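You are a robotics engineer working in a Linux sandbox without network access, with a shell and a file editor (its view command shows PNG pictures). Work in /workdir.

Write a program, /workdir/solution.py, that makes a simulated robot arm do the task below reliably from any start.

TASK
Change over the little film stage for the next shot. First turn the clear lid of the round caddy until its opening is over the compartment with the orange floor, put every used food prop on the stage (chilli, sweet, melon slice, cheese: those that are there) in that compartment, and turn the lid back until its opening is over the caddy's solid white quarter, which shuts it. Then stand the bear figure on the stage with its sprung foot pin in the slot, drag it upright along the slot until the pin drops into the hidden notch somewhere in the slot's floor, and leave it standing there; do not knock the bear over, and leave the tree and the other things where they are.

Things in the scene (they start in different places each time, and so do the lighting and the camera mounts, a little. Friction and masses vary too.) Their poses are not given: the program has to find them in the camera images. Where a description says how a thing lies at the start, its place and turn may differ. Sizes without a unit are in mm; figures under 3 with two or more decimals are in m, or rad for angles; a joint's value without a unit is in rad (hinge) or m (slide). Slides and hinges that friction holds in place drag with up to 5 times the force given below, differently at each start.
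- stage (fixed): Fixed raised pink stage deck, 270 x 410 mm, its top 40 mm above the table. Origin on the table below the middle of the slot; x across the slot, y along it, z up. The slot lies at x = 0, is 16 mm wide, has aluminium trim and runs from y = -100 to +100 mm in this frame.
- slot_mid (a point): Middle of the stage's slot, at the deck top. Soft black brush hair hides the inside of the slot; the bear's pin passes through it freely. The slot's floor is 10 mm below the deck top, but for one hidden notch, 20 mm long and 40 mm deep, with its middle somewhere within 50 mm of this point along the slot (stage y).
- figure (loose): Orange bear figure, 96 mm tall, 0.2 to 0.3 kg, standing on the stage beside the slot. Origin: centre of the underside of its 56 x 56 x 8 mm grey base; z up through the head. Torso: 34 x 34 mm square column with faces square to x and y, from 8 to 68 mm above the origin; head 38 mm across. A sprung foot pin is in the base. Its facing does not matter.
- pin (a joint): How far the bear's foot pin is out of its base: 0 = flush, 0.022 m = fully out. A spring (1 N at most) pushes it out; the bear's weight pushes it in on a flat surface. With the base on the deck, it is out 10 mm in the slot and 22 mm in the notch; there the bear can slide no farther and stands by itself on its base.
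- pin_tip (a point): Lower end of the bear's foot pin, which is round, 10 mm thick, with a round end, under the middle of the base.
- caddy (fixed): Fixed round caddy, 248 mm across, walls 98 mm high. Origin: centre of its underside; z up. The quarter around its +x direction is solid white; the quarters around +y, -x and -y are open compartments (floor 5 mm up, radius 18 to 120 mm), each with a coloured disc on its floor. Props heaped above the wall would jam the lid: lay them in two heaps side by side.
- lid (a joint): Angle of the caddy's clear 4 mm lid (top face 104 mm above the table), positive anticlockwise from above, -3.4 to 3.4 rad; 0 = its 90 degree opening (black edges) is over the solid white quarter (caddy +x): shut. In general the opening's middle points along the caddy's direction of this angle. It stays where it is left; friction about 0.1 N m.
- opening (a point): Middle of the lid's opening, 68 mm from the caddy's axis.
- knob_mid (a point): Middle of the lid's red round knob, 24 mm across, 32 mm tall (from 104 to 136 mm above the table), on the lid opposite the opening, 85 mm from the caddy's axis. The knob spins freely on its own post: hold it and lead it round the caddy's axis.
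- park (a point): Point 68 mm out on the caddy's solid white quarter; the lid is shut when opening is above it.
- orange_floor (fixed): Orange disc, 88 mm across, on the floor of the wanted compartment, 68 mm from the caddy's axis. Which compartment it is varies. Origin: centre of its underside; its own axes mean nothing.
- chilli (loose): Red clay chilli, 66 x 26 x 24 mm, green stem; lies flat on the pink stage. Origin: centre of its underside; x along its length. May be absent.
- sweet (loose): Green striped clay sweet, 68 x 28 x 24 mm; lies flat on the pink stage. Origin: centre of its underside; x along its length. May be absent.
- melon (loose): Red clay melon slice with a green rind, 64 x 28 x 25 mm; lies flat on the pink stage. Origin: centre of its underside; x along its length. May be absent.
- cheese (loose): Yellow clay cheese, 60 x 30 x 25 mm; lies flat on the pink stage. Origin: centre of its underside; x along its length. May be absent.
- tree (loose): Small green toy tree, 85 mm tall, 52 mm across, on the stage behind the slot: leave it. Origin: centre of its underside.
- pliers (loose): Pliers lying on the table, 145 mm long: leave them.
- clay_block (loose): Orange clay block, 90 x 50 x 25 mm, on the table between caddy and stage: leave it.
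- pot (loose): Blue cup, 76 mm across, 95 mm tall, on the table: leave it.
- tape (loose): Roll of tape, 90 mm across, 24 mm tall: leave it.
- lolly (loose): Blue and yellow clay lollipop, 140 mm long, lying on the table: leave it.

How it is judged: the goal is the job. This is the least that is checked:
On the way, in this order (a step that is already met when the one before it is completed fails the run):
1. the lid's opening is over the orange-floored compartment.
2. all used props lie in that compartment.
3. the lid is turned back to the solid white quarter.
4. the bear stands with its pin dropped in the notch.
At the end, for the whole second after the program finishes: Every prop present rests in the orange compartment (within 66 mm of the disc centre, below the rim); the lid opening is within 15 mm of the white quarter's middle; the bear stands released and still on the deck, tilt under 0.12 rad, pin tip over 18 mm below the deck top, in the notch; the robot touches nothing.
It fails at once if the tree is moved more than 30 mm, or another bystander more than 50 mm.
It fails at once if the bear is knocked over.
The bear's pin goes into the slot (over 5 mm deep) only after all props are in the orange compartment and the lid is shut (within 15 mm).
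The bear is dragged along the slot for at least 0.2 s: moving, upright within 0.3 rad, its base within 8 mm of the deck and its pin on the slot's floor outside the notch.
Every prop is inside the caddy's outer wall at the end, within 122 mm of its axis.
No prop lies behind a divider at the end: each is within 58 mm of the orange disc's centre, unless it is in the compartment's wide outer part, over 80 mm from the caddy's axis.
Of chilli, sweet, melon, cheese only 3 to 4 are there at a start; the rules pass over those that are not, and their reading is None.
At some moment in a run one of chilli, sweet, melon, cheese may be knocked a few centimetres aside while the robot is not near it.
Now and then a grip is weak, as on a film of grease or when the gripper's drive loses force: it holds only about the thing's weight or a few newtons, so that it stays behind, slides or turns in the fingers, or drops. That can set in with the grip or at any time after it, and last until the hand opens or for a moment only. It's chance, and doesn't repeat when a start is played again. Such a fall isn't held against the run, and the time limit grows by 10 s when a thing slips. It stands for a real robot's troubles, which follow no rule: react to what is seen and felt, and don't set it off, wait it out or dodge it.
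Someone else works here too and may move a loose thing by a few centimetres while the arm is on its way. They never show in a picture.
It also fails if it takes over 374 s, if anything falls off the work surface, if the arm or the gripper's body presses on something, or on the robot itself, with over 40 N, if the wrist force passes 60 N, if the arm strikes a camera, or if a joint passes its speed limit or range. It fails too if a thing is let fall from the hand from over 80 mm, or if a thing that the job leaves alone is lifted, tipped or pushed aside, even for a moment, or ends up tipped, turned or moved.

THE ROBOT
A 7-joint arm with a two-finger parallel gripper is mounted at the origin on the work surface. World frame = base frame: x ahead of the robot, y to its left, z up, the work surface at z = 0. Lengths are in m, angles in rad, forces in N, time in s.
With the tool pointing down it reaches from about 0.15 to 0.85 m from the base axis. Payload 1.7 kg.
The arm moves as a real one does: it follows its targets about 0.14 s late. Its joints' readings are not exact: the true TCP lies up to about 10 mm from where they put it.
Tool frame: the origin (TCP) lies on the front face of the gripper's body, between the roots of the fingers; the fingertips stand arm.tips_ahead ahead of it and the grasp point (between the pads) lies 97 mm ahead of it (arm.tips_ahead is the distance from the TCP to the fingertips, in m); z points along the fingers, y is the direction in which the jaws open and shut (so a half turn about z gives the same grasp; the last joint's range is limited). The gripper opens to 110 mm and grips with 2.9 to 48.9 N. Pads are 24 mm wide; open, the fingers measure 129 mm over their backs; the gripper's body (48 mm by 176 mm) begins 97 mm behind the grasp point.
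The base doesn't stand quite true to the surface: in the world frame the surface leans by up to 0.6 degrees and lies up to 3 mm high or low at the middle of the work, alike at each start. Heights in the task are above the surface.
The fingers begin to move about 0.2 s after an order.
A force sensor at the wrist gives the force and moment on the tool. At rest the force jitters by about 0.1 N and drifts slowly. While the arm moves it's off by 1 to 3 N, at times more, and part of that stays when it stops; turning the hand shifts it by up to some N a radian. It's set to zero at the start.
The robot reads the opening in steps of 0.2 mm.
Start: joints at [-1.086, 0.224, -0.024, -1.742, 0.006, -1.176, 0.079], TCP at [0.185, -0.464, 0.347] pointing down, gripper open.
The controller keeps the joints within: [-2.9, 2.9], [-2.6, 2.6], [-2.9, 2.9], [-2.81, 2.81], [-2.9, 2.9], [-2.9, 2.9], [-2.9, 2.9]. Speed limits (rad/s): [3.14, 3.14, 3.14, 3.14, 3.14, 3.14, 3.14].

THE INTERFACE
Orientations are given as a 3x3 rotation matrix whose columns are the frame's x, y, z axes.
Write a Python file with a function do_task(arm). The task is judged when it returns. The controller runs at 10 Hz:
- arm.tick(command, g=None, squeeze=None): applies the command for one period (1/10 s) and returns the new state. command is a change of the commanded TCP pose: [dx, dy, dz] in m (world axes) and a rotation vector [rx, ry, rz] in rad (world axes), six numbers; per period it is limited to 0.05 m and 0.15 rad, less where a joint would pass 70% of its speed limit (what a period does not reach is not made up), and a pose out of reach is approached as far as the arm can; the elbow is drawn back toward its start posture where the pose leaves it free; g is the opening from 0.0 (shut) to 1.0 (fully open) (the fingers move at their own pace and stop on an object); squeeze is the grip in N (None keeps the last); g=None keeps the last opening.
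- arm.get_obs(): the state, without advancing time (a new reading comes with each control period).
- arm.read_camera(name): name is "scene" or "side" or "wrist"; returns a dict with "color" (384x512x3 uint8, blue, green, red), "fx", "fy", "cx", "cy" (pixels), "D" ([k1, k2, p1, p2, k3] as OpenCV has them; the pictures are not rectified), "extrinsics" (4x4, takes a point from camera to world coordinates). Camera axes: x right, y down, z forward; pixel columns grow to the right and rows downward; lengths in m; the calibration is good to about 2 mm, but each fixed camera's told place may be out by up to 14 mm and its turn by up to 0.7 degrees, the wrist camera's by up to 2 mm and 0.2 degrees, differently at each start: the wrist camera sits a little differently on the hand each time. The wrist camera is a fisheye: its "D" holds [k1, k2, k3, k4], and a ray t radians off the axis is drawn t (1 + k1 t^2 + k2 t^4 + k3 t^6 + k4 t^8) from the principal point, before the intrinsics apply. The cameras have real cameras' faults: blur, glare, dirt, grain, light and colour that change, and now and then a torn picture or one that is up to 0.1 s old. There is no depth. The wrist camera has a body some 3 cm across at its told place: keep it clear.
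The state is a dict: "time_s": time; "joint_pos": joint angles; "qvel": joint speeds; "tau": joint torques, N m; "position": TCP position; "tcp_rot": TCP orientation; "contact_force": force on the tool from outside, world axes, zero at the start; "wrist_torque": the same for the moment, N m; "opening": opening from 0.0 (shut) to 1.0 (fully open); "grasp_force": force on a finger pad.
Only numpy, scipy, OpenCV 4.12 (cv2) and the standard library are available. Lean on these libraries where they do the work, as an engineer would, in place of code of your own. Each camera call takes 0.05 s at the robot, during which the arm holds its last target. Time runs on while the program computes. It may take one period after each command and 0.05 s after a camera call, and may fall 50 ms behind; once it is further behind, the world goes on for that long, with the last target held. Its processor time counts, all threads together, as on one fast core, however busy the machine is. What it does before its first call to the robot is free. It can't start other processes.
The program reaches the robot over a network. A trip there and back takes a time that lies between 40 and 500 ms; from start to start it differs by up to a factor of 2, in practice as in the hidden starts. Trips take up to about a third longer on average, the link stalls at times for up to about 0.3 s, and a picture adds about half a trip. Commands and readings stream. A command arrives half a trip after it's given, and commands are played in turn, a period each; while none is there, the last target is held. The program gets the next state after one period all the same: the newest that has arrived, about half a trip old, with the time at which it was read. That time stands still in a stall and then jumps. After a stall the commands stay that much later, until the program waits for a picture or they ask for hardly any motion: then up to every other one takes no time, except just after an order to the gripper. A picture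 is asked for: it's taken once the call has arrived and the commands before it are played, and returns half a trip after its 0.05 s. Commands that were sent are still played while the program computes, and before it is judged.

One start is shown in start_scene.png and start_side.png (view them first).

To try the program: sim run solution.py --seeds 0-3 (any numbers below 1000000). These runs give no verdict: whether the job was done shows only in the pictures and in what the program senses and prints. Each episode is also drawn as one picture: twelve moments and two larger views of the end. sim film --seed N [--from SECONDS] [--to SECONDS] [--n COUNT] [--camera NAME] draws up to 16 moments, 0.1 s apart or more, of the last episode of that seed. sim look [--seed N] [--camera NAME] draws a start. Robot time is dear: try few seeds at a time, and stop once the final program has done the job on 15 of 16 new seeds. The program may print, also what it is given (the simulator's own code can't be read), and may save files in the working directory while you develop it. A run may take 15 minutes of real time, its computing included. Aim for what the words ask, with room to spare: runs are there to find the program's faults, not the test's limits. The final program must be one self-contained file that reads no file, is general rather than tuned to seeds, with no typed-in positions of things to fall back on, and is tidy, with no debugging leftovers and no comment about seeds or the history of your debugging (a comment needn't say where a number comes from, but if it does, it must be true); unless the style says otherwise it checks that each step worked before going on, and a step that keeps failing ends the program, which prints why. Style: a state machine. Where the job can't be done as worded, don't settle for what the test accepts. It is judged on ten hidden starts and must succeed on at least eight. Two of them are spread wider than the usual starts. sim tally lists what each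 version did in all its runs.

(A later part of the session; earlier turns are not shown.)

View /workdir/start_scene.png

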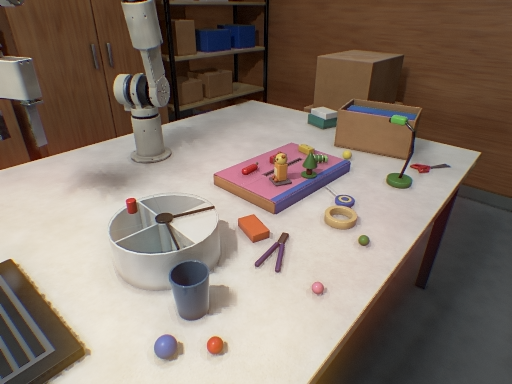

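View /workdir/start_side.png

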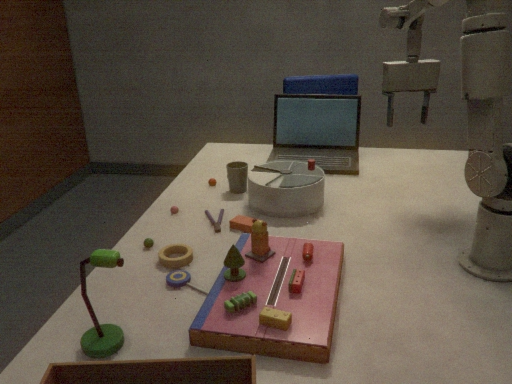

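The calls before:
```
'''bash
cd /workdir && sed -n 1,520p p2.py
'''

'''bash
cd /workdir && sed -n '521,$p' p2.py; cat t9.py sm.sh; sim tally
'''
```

```text


# ---------------------------------------------------------------------------- the hand

class Hand:
    """The gripper, always pointing down.  Places are those of the point between the fingertips."""

    TURN_RANGE = 2.6   # how far the heading may lie from the middle of the wrist's range
    SOFT_LEAD = 0.003  # the target's lead over the hand where something rigid may be met

    def __init__(self, arm):
        self.arm = arm
        self.state = arm.get_obs()
        self.target = self.tips
        self.yaw = self.start_yaw = float(bearing(self.state["tcp_rot"][:2, 0]))
        self.gap_order, self.squeeze = MAX_GAP, 15.0
        self.sensor_offset = np.zeros(2)
        self.white = None

    @property
    def tips(self):
        return self.state["position"] - self.arm.tips_ahead * UP

    @property
    def pose(self):
        heading = self.yaw + wrap(bearing(self.state["tcp_rot"][:2, 0]) - self.yaw)
        return Pose(self.tips[:2], heading, self.tips[2])

    @property
    def gap(self):
        return self.state["opening"] * MAX_GAP

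    @property
    def force(self):
        """Force on the hand, less the sensor's offset that turns with it."""
        return self.state["contact_force"] - at_height(self.sensor_offset @ self._turned(), 0.0)

    def _turned(self):
        return self.pose.axes() - Pose(np.zeros(2), self.start_yaw).axes()

    def learn_sensor_offset(self):
        """Call at rest and free of contact, once the hand has turned from its start heading."""
        if abs(self.yaw - self.start_yaw) > 0.5:
            self.sensor_offset = np.linalg.solve(self._turned().T, self.state["contact_force"][:2])

    def step(self, shift=(0.0, 0.0, 0.0), turn=0.0):
        self.state = self.arm.tick(np.r_[shift, 0, 0, turn], g=self.gap_order / MAX_GAP, squeeze=self.squeeze)
        self.target = self.target + shift
        self.yaw += turn

    def settle(self):
        for count in range(15):
            self.step()
            arrived = np.linalg.norm(self.tips - self.target) < (0.001 if count < 7 else 0.005)
            if arrived and np.abs(self.state["qvel"]).max() < 0.03:
                return

    @staticmethod
    def middle_heading(xy):
        return bearing(xy) + 0.09

    def headings(self, xy, yaw, period=np.pi):
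        """The headings equivalent to yaw that the wrist allows at a place, nearest first.

        A large turn stops short of the range's ends, so that corrections after it still fit.
        """
        turns = yaw + period * np.arange(-8, 9)
        allowed = self.TURN_RANGE - 0.25 * (np.abs(turns - self.yaw) > 0.4)
        return sorted(turns[np.abs(turns - self.middle_heading(xy)) <= allowed], key=lambda a: abs(a - self.yaw))

    def follow(self, path, seconds, stop=None):
        """Run along path(0..1) -> (place, heading), easing in and out.  False if stop() cut it short."""
        for share in np.linspace(0, 1, int(np.ceil(seconds * 10)) + 1)[1:]:
            place, yaw = path(share * share * (3 - 2 * share))
            self.step(place - self.target, yaw - self.yaw)
            if stop and stop():
                return False
        return True

    def move(self, xy=None, z=None, yaw=None, speed=0.22, bow=np.zeros(2), stop=None):
        """Move in a line, or in an arc whose middle lies `bow` off the line."""
        start, start_yaw = self.target, self.yaw
        shift = np.r_[start[:2] if xy is None else xy, start[2] if z is None else z] - start
        turn = 0.0 if yaw is None else yaw - start_yaw
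        swing = bearing(start + shift) - bearing(start)
        length = np.hypot(np.linalg.norm(shift), 2.5 * np.linalg.norm(bow))
        seconds = max(length / speed, 2.5 * np.sqrt(length), abs(turn) / 0.95, abs(turn - swing) / 1.2, 0.1)
        return self.follow(lambda s: (start + s * shift + 4 * s * (1 - s) * at_height(bow, 0.0), start_yaw + s * turn),
                           seconds, stop)

    def feel(self, direction, distance, lead=SOFT_LEAD, force=4.0, free=(), yielding=False, stop=None):
        """Advance until something pushes back (or stop() says so) and return that place, else None.

        The target never runs more than `lead` ahead of the measured place, which bounds the force
        of a contact however late the link is, except within the stretches (from, to) listed as free.
        A yielding hand gives way to side forces.
        """
        self.settle()
        rest, start, sent = self.force, self.tips, 0.0
        for _ in range(int(12 * distance / lead) + 40):
            load, gone = self.force - rest, (self.tips - start) @ direction
            if -load @ direction > force or (stop and stop()):
                met = self.tips
                self.step(direction * (gone - sent))
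                return met
            if gone > distance - 0.001:
                return None
            free_to = min(max((end for begin, end in free if gone > begin), default=0.0), distance)
            advance = max(np.clip(min(distance, gone + lead) - sent, 0, lead / 4), min(free_to - sent, 0.004))
            side = load - direction * (load @ direction)
            relief = 2e-5 * np.clip(side - np.clip(side, -2, 2), -15, 15) if yielding else 0
            self.step(direction * advance + relief)
            sent += advance
        return self.tips

    def lower(self, z, lead=SOFT_LEAD, free=(), stop=None):
        """Feel down to height z, with free stretches as heights; the height of a contact, else None."""
        top = self.target[2]
        met = self.feel(-UP, top - z, lead, free=top - np.array(free), stop=stop) if top > z else None
        return None if met is None else met[2]

    def set_gap(self, gap, squeeze=None, rate=0.008):
        """Work the fingers, by `rate` a period, and wait until they are still."""
        self.squeeze = squeeze or self.squeeze
        start = self.gap
        for self.gap_order in np.linspace(start, gap, int(abs(gap - start) / rate) + 2)[1:]:
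            self.step()
        readings = {}
        for count in range(25):
            self.step()
            readings[self.state["time_s"]] = self.gap
            still = len(readings) >= 3 and np.ptp(list(readings.values())[-3:]) < 0.0005
            blocked = gap < start and self.state["grasp_force"] > 0.5 * self.squeeze
            if still and (blocked or abs(self.gap - gap) < 0.0015 or count > 10):
                return

    def grip(self, width, squeeze):
        """Close gently on a thing of about this width, then keep squeezing."""
        self.set_gap(max(width - 0.012, 0.0), squeeze)
        self.gap_order = 0.0

    def look(self):
        for _ in range(3):
            self.step()
        for _ in range(3):
            shot = self.arm.read_camera("wrist")
            if not is_torn(shot["color"]):
                break
        self.state = self.arm.get_obs()
        if np.linalg.norm(self.tips - self.target) > 0.004 or abs(self.pose.yaw - self.yaw) > 0.03:
            self.settle()  # the arm did not reach its target: go on from where it is
            self.target, self.yaw = self.tips, self.pose.yaw
        view = View(shot, self.pose, self.gap, self.arm.tips_ahead, self.white)
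        self.white = view.white
        return view

    def look_down_on(self, xy, z, yaw):
        """Look with the camera straight above a place and the fingertips at height z."""
        self.gap_order = MAX_GAP
        self.move(xy - Pose(np.zeros(2), yaw).world(CAMERA_AHEAD), z, yaw)
        return self.look()

    def approaches(self, pose, gap, obstacles):
        """For each obstacle point (x, y, top) and each part of the hand at a pose: the level distance
        between the two, and the fingertips' height at which the part comes down to the point."""
        local = np.abs(pose.local(obstacles[:, :2]))
        length = self.arm.tips_ahead
        parts = [((gap + FINGER_THICKNESS) / 2, [PAD_HALF, FINGER_THICKNESS / 2], 0.0),
                 (gap / 2 + CARRIAGE_HALF[1], CARRIAGE_HALF, length - CARRIAGE_DEPTH), (0.0, BODY_HALF, length)]
        distances = np.concatenate([box_distance(local - [0, aside], half) for aside, half, _ in parts])
        heights = np.concatenate([obstacles[:, 2] - above for _, _, above in parts])
        reached = heights > pose.z - 0.003
        return distances[reached], heights[reached]

    def clearance(self, pose, gap, obstacles):
        """Room between the hand, with its fingertips on the pose's surface, and obstacle points."""
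        return self.approaches(pose, gap, obstacles)[0].min(initial=1.0)


def block(pose, half, height):
    """Obstacle points of a box."""
    return pose.solid((lattice(half, 0.004).reshape(-1, 2), height))


def column(pose, radius, height):
    """Obstacle points of a cylinder."""
    filled = lattice(radius, 0.004).reshape(-1, 2)
    return pose.solid((filled[np.linalg.norm(filled, axis=1) < radius], height), (circle(radius, 60), height))


# ---------------------------------------------------------------------------- the job

class Changeover:
    """The state machine.  Each state is a method that returns the next state, or None at the end."""

    # Places over the table from which the first look is taken, and how often a state may be entered.
    SURVEY = ((0.56, 0.0), (0.56, -0.28), (0.56, 0.28), (0.68, -0.15), (0.68, 0.15), (0.42, 0.0))
    VISITS = dict(survey=len(SURVEY), turn_lid=8, check_lid=9, inspect_stage=14, approach_prop=24, descend_to_prop=24,
                  grip_prop=14,
                  carry_prop=10, lay_prop=10, approach_bear=12, grip_bear=8, carry_bear=8)
    USUAL_VISITS = 5

    GRIP_RISE = 0.005   # fingertips above the surface when gripping a prop or the knob
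    BEAR_GRIP = 0.0092  # fingertips above the bear's underside: any higher and they meet its head
    BEAR_LIFT = 0.007   # low, so that a bear that slips lands on its base
    DRAG_FROM = 0.078   # along the slot, clear of any place where the notch may be

    def __init__(self, arm):
        self.hand = Hand(arm)
        self.lid = self.stage = self.tree = self.bear = None
        self.white = self.compartment = None   # direction of the white quarter; pose of the orange one
        self.lid_angle = self.lid_goal = 0.0   # as the lid's joint has them
        self.lid_felt = False
        self.deck_touches = []
        self.props = []                        # where the props were last seen, the next one first
        self.missing = []                      # props that are no longer where they were last seen
        self.clutter = np.empty((0, 2))        # points of the things on the table
        self.stowed = 0
        self.hazards = []                      # heights at which the fingers may meet something on the way down
        self.failed_grips = []
        self.prop_view = self.doubted_at = None
        self.doubts = Counter()                # about the present prop
        self.heaps_tidy = True
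        self.held_offset = 0.0                 # of the held prop's middle, ahead of the fingertips
        self.held_gap = 0.0
        self.held_view = None                  # the bear in the fingers, when it was gripped
        self.drag_sign = 0
        self.visits = Counter()

    def run(self):
        state = self.survey
        while state:
            name = state.__name__
            self.visits[name] += 1
            if self.visits[name] > self.VISITS.get(name, self.USUAL_VISITS):
                raise Failure(f"the step '{name}' keeps failing")
            self.say(name)
            state = state()

    def say(self, text):
        print(f"{self.hand.state['time_s']:6.1f} s  {text}")

    @property
    def table(self):
        return self.stage.z - DECK_TOP

    @property
    def travel_height(self):
        return self.table + LID_TOP + KNOB_HEIGHT + 0.033

    def rise(self):
        if self.hand.target[2] < self.travel_height - 0.002:
            self.hand.move(z=self.travel_height)

    # ------------------------------------------------------------------------ the caddy and its lid

    def survey(self):
        """Find the stage and the caddy roughly, from high up; each visit looks from a new place."""
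        spot = np.array(self.SURVEY[self.visits["survey"] - 1])
        view = self.hand.look_down_on(spot, 0.42, 0.0)
        self.hand.learn_sensor_offset()
        self.lid = self.lid or search_lid(view, Pose(spot - [0.05, 0], 0.0, LID_TOP), 0.5)
        if not self.stage:
            self.stage = find_deck(view, DECK_TOP)
            if self.stage:
                return self.take_stock
        return self.study_caddy if self.lid and self.stage else self.survey

    def take_stock(self):
        """Count the props before anything else, to notice if one is knocked off the stage later."""
        self.props = max((self.look_at_stage(along)[1] for along in (0.06, -0.07)),
                         key=lambda found: sum(prop.score for prop in found))
        self.say(f"props: {', '.join(prop.colour for prop in self.props)}")
        return self.study_caddy if self.lid else self.survey

    def look_at_caddy(self, attempt):
        """Look down the caddy's axis; each attempt turns and shifts the hand, to get clear of dirt and glare."""
        yaw = bearing(self.lid.xy) + (0.0, 0.7, -0.7)[attempt % 3]
        aside = (0.0, 0.045, -0.045)[attempt % 3] * unit(yaw + np.pi / 2)
        return self.hand.look_down_on(self.lid.xy + 0.02 * unit(yaw) + aside, self.lid.z + 0.15, yaw)

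    def study_caddy(self):
        """Find the white quarter, the orange compartment and the lid's angle."""
        for attempt in range(3):
            view = self.look_at_caddy(attempt)
            lid = find_lid(view, self.lid, 0.018)
            directions = lid and find_compartments(view, lid)
            if directions:
                self.lid, self.white = lid, directions[0]
                self.compartment = Pose(lid.xy, directions[1])
                self.lid_angle = wrap(lid.yaw - self.white)
                self.lid_goal = self.lid_angle + wrap(directions[1] - lid.yaw)
                if abs(self.lid_goal) > np.pi + 0.01:
                    self.lid_goal = wrap(self.lid_goal)
                return self.measure_axis
        self.lid = None
        return self.survey

    def measure_axis(self):
        """Sight the hub from close by on opposite sides, which cancels the camera's mounting error."""
        heading = bearing(self.lid.xy) + (0.0, 0.8, -0.8, 0.4, -0.4)[self.visits["measure_axis"] - 1]
        self.hand.move(self.lid.xy, self.lid.z + 0.06)
        sightings = []
        for side in (1, -1):
            self.hand.move(yaw=heading + side * np.pi / 2)
            view = self.hand.look()
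            hub = find_hub(view, self.lid, 0.012)
            if not hub:
                return self.measure_axis
            sightings.append((view.origin, hub.xy))
        places = np.array([xy for _, xy in sightings])
        slopes = np.array([(origin[:2] - xy) / (origin[2] - self.lid.z) for origin, xy in sightings])
        if self.lid.distance(places.mean(axis=0)) > 0.008:
            return self.measure_axis
        spread = slopes[0] - slopes[1]
        higher = (places[1] - places[0]) @ spread / (spread @ spread)
        self.lid = Pose(places.mean(axis=0), self.lid.yaw, self.lid.z + np.clip(higher, -0.015, 0.015))
        self.compartment.xy = self.lid.xy
        return self.turn_lid

    def turn_lid(self):
        """Lead the knob round to the goal, with the jaws square to its way."""
        hand, turn = self.hand, self.lid_goal - self.lid_angle

        def knob_at(share):
            return knob_pose(replace(self.lid, yaw=self.lid.yaw + share * turn)).xy

        def heading(start, share):
            middle = hand.middle_heading(knob_at(share))
            return np.clip(start + share * turn, middle - hand.TURN_RANGE, middle + hand.TURN_RANGE)

        def cost(start):
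            askew = max(abs(heading(start, share) - start - share * turn) for share in (0, 0.5, 1))
            return askew + 0.05 * abs(start - hand.yaw)

        start = min(self.lid.yaw + np.pi * np.arange(-3, 4), key=cost)
        self.rise()
        hand.gap_order = 0.05
        hand.move(knob_at(0), self.lid.z + KNOB_HEIGHT + 0.018, heading(start, 0))
        hand.move(z=self.lid.z + (0.007 if self.lid_felt else 0.012), speed=0.08)
        top = hand.lower(self.lid.z - 0.02)
        if top is None:
            raise Failure("the fingers did not meet the lid where it was seen")
        if not self.lid_felt:
            self.stage.z = top - LID_TOP + DECK_TOP
            self.lid.z, self.lid_felt = top, True
        height = top + 0.007
        hand.move(z=height)
        hand.grip(2 * KNOB_RADIUS, 12.0)
        if abs(hand.gap - 2 * KNOB_RADIUS) < 0.005:
            rest = hand.force

            def lead(first, last):
                def path(share):
                    share = first + share * (last - first)
                    return at_height(knob_at(share), height), heading(start, share)

                freely = hand.follow(path, 0.5 + abs(turn * (last - first)) / 0.65,
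                                     lambda: np.linalg.norm(hand.force - rest) > 35)
                hand.settle()
                return freely, wrap(self.lid.yaw + turn - bearing(self.lid.xy - hand.tips[:2]))

            freely, short = lead(0.0, 1.0)
            if not freely:
                self.say("the lid resists")
            elif 0.01 < abs(short) < 0.1:  # the arm gives a little under the lid's friction
                lead(1.0, 1.0 + short / turn)
            self.lid_angle += turn / 2  # within half a turn of the truth, however far the lid came along
        hand.set_gap(0.045)
        self.rise()
        return self.check_lid

    def check_lid(self):
        for attempt in range(3):
            lid = find_lid(self.look_at_caddy(attempt), self.lid, 0.006)
            if lid:
                break
        else:
            raise Failure("the lid's edges cannot be made out")
        self.lid.yaw = lid.yaw
        self.lid_angle += wrap(lid.yaw - self.white - self.lid_angle)
        shutting = self.lid_goal == 0
        self.say(f"the lid is {np.degrees(self.lid_angle - self.lid_goal):.1f} degrees from its goal")
        if abs(self.lid_angle - self.lid_goal) > 0.07:
            return self.turn_lid
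        return self.approach_bear if shutting else self.inspect_stage

    # ------------------------------------------------------------------------ seeing the stage

    def deck_height(self, xy):
        """The deck's height at a place, from a plane through the touches so far."""
        if not self.deck_touches:
            return self.stage.z
        touches = np.array(self.deck_touches)
        middle = touches.mean(axis=0)
        spread = touches - middle
        slope = np.linalg.solve(spread[:, :2].T @ spread[:, :2] + 0.002 * np.eye(2), spread[:, :2].T @ spread[:, 2])
        return middle[2] + (xy - middle[:2]) @ slope

    def track_figures(self, view):
        """Update the tree and the bear where they show; return the mask of all else in the picture."""
        def places(known):
            if known:
                return known.xy + lattice(0.08, 0.0025)
            return self.stage.world(lattice(DECK_HALF + 0.02, 0.0025))

        def in_sight(parts):
            shape = view.silhouette(parts)
            pixels = view.project(np.vstack(parts))
            framed = ((pixels > 0) & (pixels < view.shape[::-1])).all(axis=1).mean()
            return framed > 0.7 and np.vdot(shape, view.clear) > 0.85 * shape.sum()

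        if not self.tree or in_sight(tree_parts(self.tree)):
            self.tree = find_tree(view, places(self.tree), self.stage.z, 0.0025) or self.tree
        bear = find_bear(view, self.stage, places(self.bear), self.stage.z, 0.0025)
        if bear and (not self.bear or in_sight(bear_parts(bear)) or bear.distance(self.bear.xy) > 0.025):
            self.bear = bear
        parts = (tree_parts(self.tree) if self.tree else []) + (bear_parts(self.bear) if self.bear else [])
        return view.clear * (1 - view.silhouette(parts, grow=4))

    def table_mask(self, view):
        """Mask of the picture without the caddy, the stage and the figures on it."""
        caddy = self.lid.solid((circle(CADDY_RADIUS), 0), (circle(CADDY_RADIUS), -LID_TOP))
        deck = self.stage.solid((lattice(DECK_HALF + 0.003, 0.03).reshape(-1, 2), 0))
        parts = [caddy, deck] + knob_parts(self.lid) + tree_parts(self.tree) + bear_parts(self.bear)
        return view.clear * (1 - view.silhouette(parts))

    def look_at_stage(self, along):
        """Look at the whole stage from a place along the slot; return the view and the props on the deck."""
        self.rise()
        first = self.tree is None
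        for aside in (0.0, 0.06, -0.06, 0.12, -0.12):
            view = self.hand.look_down_on(self.stage.world([0.025, along + aside]), self.stage.z + 0.27,
                                          self.stage.yaw)
            if first:
                self.stage, self.tree = find_deck(view, self.stage.z) or self.stage, None
            known, self.bear = self.bear, None
            free = self.track_figures(view)
            stage = fit_slot(view, self.stage, free, 0.03 if first else 0.012)
            self.stage = stage or self.stage
            if stage and self.tree and self.bear:
                return view, self.props_on_deck(view, free)
            self.bear = self.bear or known
        raise Failure("the slot, the tree or the standing bear cannot be made out")

    def on_deck(self, prop):
        return abs(prop.z - self.stage.z) < DECK_TOP / 2

    def props_on_deck(self, view, free):
        return [prop for prop in find_props(view, self.stage, DECK_HALF + 0.035, free)
                if box_distance(self.stage.local(prop.xy), DECK_HALF) < 0.003]

    # ------------------------------------------------------------------------ the props

    def inspect_stage(self):
        """List the props on the deck, from two places if there seem to be none or too few."""
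        expected = self.missing + [prop for prop in self.props if prop.score > 0.7]
        side = 0.07 * (-1) ** self.visits["inspect_stage"]
        view, self.props = self.look_at_stage(side)
        places = self.stage.world(lattice((0.25, 0.45), 0.01))
        self.clutter = places[view.sample(places, self.table + 0.02, view.coloured * self.table_mask(view))[0] > 0.9]
        if len(self.props) < max(len(expected), 1):
            self.props = max(self.look_at_stage(-side)[1], self.props, key=len)
        for prop in self.props[:len(expected)]:
            known = min(expected, key=lambda old: old.distance(prop.xy) + (old.colour != prop.colour))
            prop.score = max(prop.score, known.score)
            expected = [old for old in expected if old is not known]
        self.missing = expected
        self.say(f"{len(self.props)} on the stage, {len(self.missing)} missing, {self.stowed} put away")
        if self.missing:
            return self.search_prop
        if self.props:
            return self.choose_prop()
        if self.stowed < 3:
            raise Failure(f"only {self.stowed} props were found")
        return self.check_caddy

    def choose_prop(self):
        """Take the prop with the most room about it next, of equals the nearest to the caddy."""
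        if self.missing or not self.props:
            return self.inspect_stage
        self.props = sorted(self.props, key=lambda prop: 0.002 * prop.distance(self.lid.xy)
                            - self.plan_grip(prop, self.obstacles(prop))[2])
        return self.approach_prop

    def obstacles(self, besides, view=None):
        """Points about a prop that the hand must keep clear of; a view adds whatever lies on the table."""
        points = [column(self.tree, TREE_RADIUS + 0.004, TREE_HEIGHT),
                  block(self.bear, BASE_HALF + 0.002, 0.012), column(self.bear, BASE_HALF, BEAR_HEIGHT),
                  column(knob_pose(self.lid), KNOB_RADIUS + 0.002, KNOB_HEIGHT)]
        points += [block(prop, PROP_HALF + 0.001, PROP_HEIGHT) for prop in self.props if prop is not besides]
        if besides.z < self.table + DECK_TOP / 2:
            points += [block(self.stage, DECK_HALF + 0.001, 0.0), column(self.lid, CADDY_RADIUS + 0.002, 0.0)]
            if view:
                places = besides.xy + lattice(0.08, 0.003)
                taken = view.sample(places, self.table + 0.012, view.coloured * self.table_mask(view))[0] > 0.5
                taken &= box_distance(besides.local(places), PROP_HALF) > 0.009
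                taken &= box_distance(self.stage.local(places), DECK_HALF) > 0.006
                points.append(at_height(places[taken], self.table + 0.03))
        points = np.vstack(points)
        return points[np.linalg.norm(points[:, :2] - besides.xy, axis=1) < 0.11]

    def plan_grip(self, prop, obstacles):
        """The hand's pose and gap that leave the most room on all sides, and that room less a cost."""
        grips = [(turn, along, aside, gap, 0.03 / np.cos(turn) + 2 * PAD_HALF * np.tan(abs(turn)))
                 for turn in (0.0, 0.3, -0.3) for along in (0.0, 0.007, -0.007, 0.014, -0.014)
                 for aside in (0.0, 0.004, -0.004) for gap in (0.052, 0.046, 0.04)]
        grips += [(np.pi / 2, along, 0.0, gap, 0.068) for along in (0.0, 0.007, -0.007) for gap in (0.086, 0.078)]
        best = None
        for turn, along, aside, gap, width in grips:
            pose = Pose(prop.xy, prop.yaw + turn, prop.z)
            pose.xy = pose.world([along, aside])
            cost = 0.008 * min(abs(turn), 0.6) + 0.2 * abs(along) + 0.1 * abs(aside)
            cost += sum(0.004 * np.exp(-(old.distance(pose.xy) / 0.008) ** 2
                                       - (wrap(old.yaw - pose.yaw, np.pi) / 0.5) ** 2) for old in self.failed_grips)
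            room = min((gap - width) / 2 - abs(aside), 0.009)
            if best is None or room - cost > best[2]:
                room = min(room, self.hand.clearance(pose, gap, obstacles))
                if best is None or room - cost > best[2]:
                    best = pose, gap, room - cost
```

```text
        return best

    def sight_prop(self, view, reach):
        """The next prop as this view shows it, or None; its neighbours are brought up to date."""
        prop = self.props[0]
        free = self.track_figures(view) * (1 - view.silhouette(knob_parts(self.lid), grow=4))
        found = find_props(view, Pose(prop.xy, self.hand.yaw, prop.z), (reach + 0.04,) * 2, free)
        if self.on_deck(prop):
            found = [new for new in found if box_distance(self.stage.local(new.xy), DECK_HALF) < 0.005
                     or new.distance(prop.xy) < 0.015]
        same = min((new for new in found if new.distance(prop.xy) < (reach if new.colour == prop.colour else 0.015)),
                   key=lambda new: new.distance(prop.xy), default=None)
        for index, old in enumerate(self.props[1:], 1):
            self.props[index] = next((new for new in found if new is not same and new.score > 0.75
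                                      and new.colour == old.colour and new.distance(old.xy) < 0.05), old)
        return same

    def approach_prop(self):
        """Hover over the prop and find it again, from a second angle if it shows poorly."""
        hand, prop = self.hand, self.props[0]
        self.rise()
        if self.on_deck(prop):
            prop.z = self.deck_height(prop.xy)
        pose, gap, _ = self.plan_grip(prop, self.obstacles(prop))
        yaw = hand.headings(pose.xy, pose.yaw)[0]
        places = [pose.xy, Pose(prop.xy, yaw).world(-CAMERA_AHEAD)]
        best = None
        for place in places if self.on_deck(prop) else reversed(places):
            hand.gap_order = gap
            hand.move(place, self.travel_height, yaw)
            view = hand.look()
            seen = self.sight_prop(view, 0.07)
            if seen and (not best or seen.score > best.score):
                best, self.prop_view = seen, view
            if best and best.score > 0.75:
                break
        if not best:
            return self.inspect_stage
        self.props[0] = replace(best, score=max(best.score, prop.score))
        return self.descend_to_prop

    def descend_to_prop(self):
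        """Plan the grip, come down to just over the prop, and look whether it has moved meanwhile."""
        hand, prop = self.hand, self.props[0]
        obstacles = self.obstacles(prop, self.prop_view)
        pose, gap, _ = self.plan_grip(prop, obstacles)
        distances, heights = hand.approaches(pose, gap, obstacles)
        room = distances.min(initial=1.0)
        if room < -0.002 * min(1 + self.doubts["room"], 3):
            self.say("no room for the fingers")
            self.doubts["room"] += 1
            self.doubt_level(prop)
            self.props.append(self.props.pop(0))
            return self.approach_prop
        self.hazards = sorted({*heights[distances < 0.012].round(3), pose.z + PROP_HEIGHT, pose.z}, reverse=True)
        hand.move(pose.xy, yaw=hand.headings(pose.xy, pose.yaw)[0])
        if gap != hand.gap_order:
            hand.set_gap(gap)
        hand.move(z=self.hazards[0] + 0.011)
        seen = self.sight_prop(hand.look(), 0.03)
        if seen and seen.distance(prop.xy) < 0.008 and abs(wrap(seen.yaw - prop.yaw, np.pi)) < 0.3:
            if room > 0.006:
                hand.move(pose.xy + seen.xy - prop.xy)
                prop.xy = seen.xy
        elif self.doubted_at is None or prop.distance(self.doubted_at) > 0.008:
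            # Unless it is found at the same place once more: then it was only hidden from down here.
            self.say("the prop seems to have moved")
            self.doubted_at = prop.xy
            return self.approach_prop
        return self.grip_prop

    def doubt_level(self, prop):
        """A prop that cannot be gripped at the edge of the deck or the lid may lie on the other level."""
        if prop.z > self.stage.z + DECK_TOP:
            if self.lid.distance(prop.xy) > CADDY_RADIUS - 0.01:
                prop.z = self.table
        elif abs(box_distance(self.stage.local(prop.xy), DECK_HALF)) < 0.01:
            prop.z = self.table if self.on_deck(prop) else self.stage.z

    def prop_in_hand(self):
        """How far ahead of the fingertips the held prop's middle is, or None if it does not show."""
        view, hand = self.hand.look(), self.hand.pose
        between = corners([0.06, self.hand.gap / 2 + 0.002])
        mask = view.silhouette([hand.solid((between, -self.GRIP_RISE), (between, PROP_HEIGHT))])
        found = find_props(view, replace(hand, z=hand.z - self.GRIP_RISE), (0.06, 0.05), mask, least=0.35)
        return hand.local(found[0].xy)[0] if found else None

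    def grip_prop(self):
        """Touch the surface on both sides of the prop, grip, lift it a little and see that it came along."""
        hand, prop = self.hand, self.props[0]
        doubt = 0.005 if self.deck_touches and self.on_deck(prop) else 0.01
        free = [(upper - doubt, lower + doubt) for upper, lower in zip(self.hazards, self.hazards[1:])]
        surface = hand.lower(prop.z - 0.015, free=free)
        if surface is None or surface > prop.z + 0.013:
            return self.grip_failed("the fingers did not find the surface by the prop")
        if self.on_deck(prop):
            self.deck_touches.append(np.r_[hand.tips[:2], surface])
            self.stage.z = self.deck_height(self.stage.xy)
        prop.z, open_gap = surface, hand.gap
        hand.move(z=surface + self.GRIP_RISE)
        hand.grip(0.024, 15.0)
        self.held_gap = hand.gap
        if self.dropped():
            hand.set_gap(open_gap)
            return self.grip_failed("the fingers closed on nothing")
        hand.move(z=surface + self.GRIP_RISE + 0.03, speed=0.06)
        offset = self.prop_in_hand()
        firm = hand.state["grasp_force"] > 0.5 * hand.squeeze and abs(hand.gap - self.held_gap) < 0.004
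        aimed = hand.pose.local(prop.xy)[0]
        in_place = offset is not None and abs(offset - aimed) < 0.008
        if firm and (in_place or self.doubts["hold"] >= 2):
            self.held_offset, prop.yaw = offset if in_place else aimed, hand.yaw
            self.doubts.clear()
            return self.carry_prop
        self.doubts["hold"] += 1
        self.say("the prop is not held well")
        if not self.dropped():
            hand.lower(surface + self.GRIP_RISE + 0.002, lead=0.006)
        hand.set_gap(open_gap)
        return self.approach_prop

    def grip_failed(self, why):
        self.say(why)
        self.failed_grips.append(self.hand.pose)
        self.doubt_level(self.props[0])
        return self.approach_prop

    def dropped(self):
        return self.hand.gap < 0.015

    def prop_lost(self):
        self.say("the prop has slipped out")
        self.missing.append(replace(self.props.pop(0), xy=self.hand.tips[:2], score=1.0))
        self.hand.gap_order = 0.02
        return self.inspect_stage

    def carry_to(self, xy, yaw):
        """Carry the prop to a place on the arc that passes over the fewest things."""
        hand = self.hand
        start, goal = hand.target[:2], xy - self.held_offset * unit(yaw)
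        things = KDTree(np.vstack([self.clutter, self.tree.xy + circle(TREE_RADIUS), self.bear.xy + circle(BASE_HALF)]))
        shares = np.linspace(0, 1, 21)[:, None]

        def risk(bow):
            path = start + shares * (goal - start) + 4 * shares * (1 - shares) * bow
            exposure = np.clip(1 - things.query(path)[0] / 0.06, 0, 1).mean()
            return exposure + 0.5 * np.linalg.norm(bow) + (np.linalg.norm(path[10]) < 0.3)

        sideways = unit(bearing(goal - start) + np.pi / 2)
        bow = min((size * sideways for size in np.linspace(-0.15, 0.15, 11)), key=risk)
        return (hand.move(z=self.travel_height, stop=self.dropped)
                and hand.move(goal, yaw=yaw, bow=bow, stop=self.dropped))

    def carry_prop(self):
        """Bring the prop over the middle of the compartment, its length along the radius."""
        entry = self.compartment.world([0.073, 0])
        if self.carry_to(entry, self.hand.headings(entry, self.compartment.yaw)[0]):
            return self.lay_prop
        return self.prop_lost()

    def lay_prop(self):
        """Lower the prop through the opening, move it over its heap, and lay it down there."""
        hand, floor = self.hand, self.lid.z - LID_TOP + FLOOR_TOP
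        hand.move(z=self.lid.z + 0.018, stop=self.dropped)
        met = hand.lower(floor + 0.066, lead=0.012, stop=self.dropped)
        if self.dropped():
            return self.prop_lost()
        if met is not None and met > self.lid.z - 0.02:
            self.say("the prop does not pass the opening")
            return self.return_prop
        if met is not None:
            self.heaps_tidy = False
            hand.move(z=met + 0.004)
        heaps_top = floor + 0.028 * ((self.stowed + 1) // 2)
        offset, yaw, crosswise = self.held_offset * unit(hand.yaw), hand.yaw, hand.gap > 0.045
        self.heaps_tidy &= not crosswise
        for side in (0,) if crosswise else ((-1) ** self.stowed, -(-1) ** self.stowed):
            inward = max(offset @ unit(self.compartment.yaw), 0.0)
            hand.move(self.compartment.world([0.076, side * (0.019 - 0.5 * inward)]) - offset, yaw=yaw + side * 0.1)
            free = [(self.lid.z, heaps_top + self.GRIP_RISE + 0.004)] if self.heaps_tidy else []
            met = hand.lower(floor + 0.009, lead=0.0035, free=free)
            if met is None or met < floor + 0.064:
                break
            self.heaps_tidy = False  # this heap is too high for the lid: try the other
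            hand.move(z=met + 0.004)
        if met is not None:
            hand.move(z=met + 0.001)
        self.heaps_tidy &= not self.dropped()
        hand.set_gap(hand.gap + 0.007)
        self.rise()
        self.props.pop(0)
        self.stowed += 1
        return self.choose_prop()

    def return_prop(self):
        """Put the prop back where it came from, to take it afresh."""
        hand, prop = self.hand, self.props[0]
        if not self.carry_to(prop.xy, prop.yaw):
            return self.prop_lost()
        hand.move(z=prop.z + 0.045)
        hand.lower(prop.z + self.GRIP_RISE + 0.002, lead=0.006)
        hand.set_gap(hand.gap + 0.012)
        return self.approach_prop

    def props_on_lid(self, view):
        """Props that lie on the lid or across the rim of its opening."""
        mask = view.clear * (1 - view.silhouette(knob_parts(self.lid), grow=3))
        opening = np.vstack([[0, 0], CADDY_RADIUS * unit(np.linspace(-0.8, 0.8, 9))])
        top = view.silhouette([self.lid.solid((circle(CADDY_RADIUS - 0.006), 0.0))])
        top *= 1 - view.silhouette([self.lid.solid((opening, 0.0))], grow=3)
        outside = (view.red + view.yellow + view.green) * mask * top
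        return [prop for prop in find_props(view, self.lid, (CADDY_RADIUS + 0.02,) * 2, mask)
                if prop.distance(self.lid.xy) < CADDY_RADIUS and view.sample(
                    prop.world(lattice(PROP_HALF, 0.002)), prop.z + PROP_HEIGHT / 2, outside)[0].mean() > 0.12]

    def props_on_table(self, view, lost):
        """What lies on the table near a lost prop's last place and has its colour and size."""
        found = find_props(view, Pose(lost.xy, 0.0, self.table), (0.25, 0.25), self.table_mask(view))
        return [prop for prop in found if prop.score > 0.65 and 0.0011 < prop.area < 0.003
                and (prop.colour == lost.colour or (lost.colour, prop.colour) == ("red", "green")
                     and prop.distance(lost.xy) < 0.15)]

    def search_prop(self):
        """Look for a missing prop on the lid, the deck and the table, and else in the compartment."""
        lost = self.missing.pop()
        at_caddy = self.lid.distance(lost.xy) < CADDY_RADIUS + 0.03
        spots = [self.lid.xy if at_caddy else lost.xy] + list(lost.xy + circle(0.15, 5)) + [self.lid.xy]
        for index, spot in enumerate(spots):
            place = spot * np.clip(np.linalg.norm(spot), 0.33, 0.8) / np.linalg.norm(spot)
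            view = self.hand.look_down_on(place + 0.03 * unit(bearing(place)), self.lid.z + 0.18, bearing(place))
            new_on_deck = [prop for prop in self.props_on_deck(view, self.track_figures(view)) if prop.score > 0.6
                           and all(prop.distance(old.xy) > 0.025 for old in self.props)]
            on_lid = self.props_on_lid(view) if spot is self.lid.xy else []
            found = on_lid or new_on_deck or self.props_on_table(view, lost)
            if found:
                self.props.insert(0, replace(min(found, key=lambda prop: prop.distance(lost.xy)), score=1.0))
                return self.approach_prop
            fell_in = index or self.in_opening(lost.xy)
            if spot is self.lid.xy and fell_in and self.shows_in_compartment(view, lost.colour):
                self.say("the missing prop lies in the compartment")
                self.stowed += 1
                self.heaps_tidy = False
                return self.choose_prop()
        raise Failure(f"a {lost.colour} prop is missing and cannot be found")

    def in_opening(self, xy):
        out, aside = self.compartment.local(xy)
        return out > abs(aside) and self.lid.distance(xy) < CADDY_RADIUS

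    def shows_in_compartment(self, view, colour):
        inside = self.compartment.world(lattice((0.04, 0.04), 0.002) + [0.075, 0])
        return view.sample(inside, self.lid.z - LID_TOP + 0.03, getattr(view, colour))[0].mean() > 0.05

    def check_caddy(self):
        """See that no prop is in the lid's way before it is shut."""
        view = self.look_at_caddy(0)
        self.props = self.props_on_lid(view)
        if self.props:
            self.stowed -= len(self.props)
            return self.approach_prop
        self.lid.yaw = (find_lid(view, self.lid, 0.006) or self.lid).yaw
        self.lid_angle += wrap(self.lid.yaw - self.white - self.lid_angle)
        self.lid_goal = 0.0
        return self.turn_lid

    # ------------------------------------------------------------------------ the bear

    def plan_bear_grip(self):
        """The heading and gap that clear the tree, with the jaws as near along the slot as may be."""
        tree = column(self.tree, TREE_RADIUS, TREE_HEIGHT)

        def merit(grip):
            yaw, gap = grip
            room = self.hand.clearance(replace(self.bear, yaw=yaw), gap, tree)
            return (min(room, 0.012, gap / 2 - 0.022) - 0.003 * abs(wrap(yaw - self.stage.yaw, np.pi))
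                    - 0.0005 * abs(yaw - self.stage.yaw))

        return max(((yaw, gap) for yaw in self.hand.headings(self.bear.xy, self.bear.yaw, np.pi / 2)
                    for gap in (0.074, 0.064, 0.056)), key=merit)

    def approach_bear(self):
        """Hover over the bear until two looks in a row agree on its pose."""
        hand = self.hand
        self.look_at_stage(0.0)
        for _ in range(5):
            before, z = self.bear, self.deck_height(self.bear.xy)
            yaw, gap = self.plan_bear_grip()
            hand.gap_order = 0.1
            hand.move(before.xy, z + BEAR_HEIGHT + 0.02, yaw)
            self.bear = find_bear(hand.look(), self.stage, before.xy + lattice(0.08, 0.002), z, 0.002)
            if not self.bear:
                self.bear = before
                break
            if self.bear.distance(before.xy) < 0.004 and abs(wrap(self.bear.yaw - yaw, np.pi / 2)) < 0.15:
                hand.gap_order = gap
                hand.move(self.bear.xy, z + BEAR_HEIGHT + 0.005, yaw + wrap(self.bear.yaw - yaw, np.pi / 2))
                return self.grip_bear
        return self.approach_bear

    def held_bear(self):
        hand = self.hand.pose
        return replace(hand, z=hand.z - self.BEAR_GRIP)

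    def bear_shift(self, view):
        """How many pixels the bear has moved in the fingers since it was gripped."""
        mask = view.silhouette(bear_parts(self.held_bear())[1:], grow=5) * view.clear
        return image_shift(self.held_view, view, mask > 0.5)

    def bear_slipping(self):
        """Whether the fingers feel that the grip has changed since it was made."""
        hand = self.hand
        return abs(hand.gap - self.held_gap) > 0.0015 or hand.state["grasp_force"] < 0.4 * hand.squeeze

    def bear_slipped(self, view):
        """Whether the fingers, or this view and a second one, tell of a slip."""
        return self.bear_slipping() or (self.bear_shift(view) > 3.5 and self.bear_shift(self.hand.look()) > 3.5)

    def let_go_of_bear(self):
        """Stand the bear on the deck, open the hand and go straight up."""
        hand = self.hand
        met = hand.lower(self.deck_height(hand.tips[:2]) + self.BEAR_GRIP - 0.004, lead=0.0015)
        if met is not None:
            hand.move(z=met + 0.0003)
        hand.set_gap(max(hand.gap, self.held_gap) + 0.024, rate=0.004)
        hand.move(z=self.travel_height, speed=0.1)

    def regrip_bear(self, why):
        self.say(why)
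        self.let_go_of_bear()
        return self.approach_bear

    def grip_bear(self):
        """Pass the head, find the top of the base by touch, and grip the torso just above it."""
        hand, deck = self.hand, self.bear.z
        if hand.lower(deck + 0.016, free=[(deck + BEAR_HEIGHT - 0.016, deck + 0.016)]) is not None:
            self.rise()
            return self.approach_bear
        hand.set_gap(0.044, rate=0.005)
        base = hand.lower(deck + 0.003)
        if base is not None:
            self.deck_touches.append(np.r_[hand.tips[:2], base - BASE_HEIGHT])
            hand.move(z=base - BASE_HEIGHT + self.BEAR_GRIP)
            hand.grip(2 * TORSO_HALF, 30.0)
            self.held_view, self.held_gap = hand.look(), hand.gap
            if abs(hand.gap - 2 * TORSO_HALF) < 0.003:
                return self.carry_bear
        self.say("the bear is not held squarely")
        hand.set_gap(0.058, rate=0.004)
        hand.move(z=self.travel_height, speed=0.1)
        return self.approach_bear

    def carry_bear(self):
        """Carry the bear just above the deck to the slot, in short legs with a look after each."""
        hand = self.hand
        across, along = self.stage.local(self.bear.xy)
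        if not self.drag_sign or abs(across) > SLOT_HALF_WIDTH:
            self.drag_sign = -1 if along > 0 else 1
            across, along = np.copysign(0.013, across), -self.drag_sign * self.DRAG_FROM
        goal = self.stage.world([across, along])
        goal_yaw = hand.headings(goal, self.stage.yaw)[0]
        keep_off = TREE_RADIUS + BASE_HALF * np.sqrt(2) + 0.008
        place = hand.target[:2]
        for leg in range(16):
            turn = np.clip(goal_yaw - hand.yaw, -0.5, 0.5) if leg and self.tree.distance(place) > keep_off else 0.0
            hand.move(place, self.deck_height(place) + self.BEAR_GRIP + self.BEAR_LIFT, hand.yaw + turn,
                      speed=0.04, stop=self.bear_slipping)
            view = hand.look()
            if self.bear_slipped(view):
                return self.regrip_bear("the bear has slipped")
            rest = goal - place
            if np.linalg.norm(rest) < 0.002 and abs(goal_yaw - hand.yaw) < 0.01:
                free = view.clear * (1 - view.silhouette(bear_parts(self.held_bear()), grow=6))
                slot = fit_slot(view, replace(self.stage, z=self.deck_height(place)), free, 0.006)
                if slot:
                    error = slot.local(self.stage.world([0, along]))[0]
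                    self.stage.xy = self.stage.world([-np.clip(error, -0.004, 0.004), 0])
                return self.seat_bear
            onward = place + rest * min(1.0, 0.035 / max(np.linalg.norm(rest), 1e-6))
            room = min(keep_off + 0.002, self.tree.distance(place) + 0.01, self.tree.distance(goal))
            place = self.tree.xy + (onward - self.tree.xy) * max(1.0, room / self.tree.distance(onward))
        return self.regrip_bear("the bear cannot get past the tree")

    def feel_wall(self, direction, reach):
        """Move the bear until its pin meets a wall, and back off; the hand's place there, or None."""
        wall = self.hand.feel(direction, reach, lead=0.002, force=3.0, stop=self.bear_slipping)
        if wall is not None:
            self.hand.move((wall - 0.002 * direction)[:2])
        return wall

    def seat_bear(self):
        """Stand the bear with its pin in the slot, and prove that by feeling both of the slot's walls."""
        hand = self.hand
        off = self.stage.local(hand.tips[:2])[0]
        inward = at_height(-np.copysign(1, off) * unit(self.stage.yaw), 0.0)
        hand.move((hand.target + inward * max(abs(off) - 0.004, 0))[:2], speed=0.02)
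        self.feel_wall(inward, min(abs(off), 0.004))
        deck = hand.lower(hand.target[2] - self.BEAR_LIFT - 0.006, lead=0.002, stop=self.bear_slipping)
        if deck is None or self.bear_slipping():
            return self.regrip_bear("the bear did not come to stand on the deck")
        self.deck_touches.append(np.r_[hand.tips[:2], deck - self.BEAR_GRIP])
        hand.move(z=deck + 0.001)
        far = self.feel_wall(inward, 0.008)
        if far is None and not self.bear_slipped(hand.look()):
            far = self.feel_wall(inward, 0.006)
        near = None if far is None else self.feel_wall(-inward, 0.010)
        if near is None:
            return self.regrip_bear("the pin is not felt in the slot")
        hand.move((far + near)[:2] / 2)
        if self.bear_slipping():
            return self.regrip_bear("the bear has slipped")
        return self.drag_bear

    def drag_bear(self):
        """Drag the bear along the slot until the pin is caught between the notch's two ends."""
        hand = self.hand
        here = hand.target[:2]
        distance = max(0.068 - self.drag_sign * self.stage.local(here)[1], 0.002)
        end = here + self.drag_sign * distance * unit(self.stage.yaw + np.pi / 2)
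        way = np.r_[end - here, self.deck_height(end) - self.deck_height(here)]
        way /= np.linalg.norm(way)
        ahead = hand.feel(way, distance, lead=0.0055, yielding=True, stop=self.bear_slipping)
        if self.bear_slipping():
            return self.regrip_bear("the bear has slipped")
        if ahead is None:
            self.drag_sign = -self.drag_sign
            return self.drag_bear
        hand.move((ahead - 0.005 * way)[:2])
        behind = self.feel_wall(-way, 0.014)
        if self.bear_slipping():
            return self.regrip_bear("the bear has slipped")
        if behind is None:
            return self.drag_bear
        self.say(f"the pin is caught, with {1000 * np.linalg.norm(ahead - behind):.0f} mm of play")
        hand.move((ahead + behind)[:2] / 2)
        return self.release_bear

    def release_bear(self):
        """Let go, and see that the bear stands where it was left."""
        hand = self.hand
        left_at = hand.target[:2]
        self.let_go_of_bear()
        hand.gap_order = MAX_GAP
        for _ in range(3):
            bear = find_bear(hand.look(), self.stage, left_at + lattice(0.06, 0.002),
                             self.deck_height(left_at), 0.002)
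            if bear and bear.distance(left_at) < 0.009:
                self.say("done: the props are shut away and the bear stands in the notch")
                return None
        return self.approach_bear


def do_task(arm):
    job = Changeover(arm)
    try:
        job.run()
    except Failure as reason:
        job.say(f"stopped: {reason}")
from rp import *
import glob
for f in sorted(glob.glob('d/r_*')):
  T,S=load(f);L=[state(sh)['lid'] for sh in S if sh[2][-1]=='check_lid']
  if not L: continue
  out=[]
  for sh in S:
    if sh[2][-1]=='survey':
        v=view(sh);l=search_lid(v,Pose(v.origin[:2]-[.05,0],0,.104),.45);out.append(l and round(l.distance(L[0].xy)*1e3,1))
    if sh[2][-1] in('check_caddy','search_prop'):
        j=Changeover.__new__(Changeover);j.lid=state(sh)['lid'];out.append((sh[2][-1][:3],len(j.props_on_lid(view(sh)))))
  print(f,out)
grep -E '^seed.*: |peaks|stopped|done|Error|Trace|File|not |slip|moved|missing|resists|no room|goal|play|d/r_|props:' $1 | grep -v ' 0 missing'
version 1, ex1.py: 1 runs, on seeds 0; peak wrist force 1 N, highest fall 0 mm, largest shift of a thing to be left alone 0 mm
version 2, ex2.py: 8 runs, on seeds 1-8; peak wrist force 2 N, highest fall 0 mm, largest shift of a thing to be left alone 0 mm
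version 3, ex3.py: 1 runs, on seeds 0; peak wrist force 34 N, highest fall 0 mm, largest shift of a thing to be left alone 0 mm
version 4, dev.py: 1 runs, on seeds 1; peak wrist force 20 N, highest fall 9 mm, largest shift of a thing to be left alone 0 mm
version 5, ex4.py: 1 runs, on seeds 1; peak wrist force 6 N, highest fall 0 mm, largest shift of a thing to be left alone 0 mm
version 6, dev.py: 4 runs, on seeds 0,2-4; peak wrist force 27 N, highest fall 11 mm, largest shift of a thing to be left alone 0 mm
version 7, dev.py: 4 runs, on seeds 3,5-7; peak wrist force 23 N, highest fall 10 mm, largest shift of a thing to be left alone 0 mm
version 8, dev.py: 8 runs, on seeds 7-14; peak wrist force 26 N, highest fall 12 mm, largest shift of a thing to be left alone 0 mm
version 9, inj.py: 2 runs, on seeds 4,11; peak wrist force 29 N, highest fall 3 mm, largest shift of a thing to be left alone 0 mm
version 10, inj.py: 2 runs, on seeds 11-12; peak wrist force 36 N, highest fall 27 mm, largest shift of a thing to be left alone 0 mm
The program as it stands hasn't run.
```

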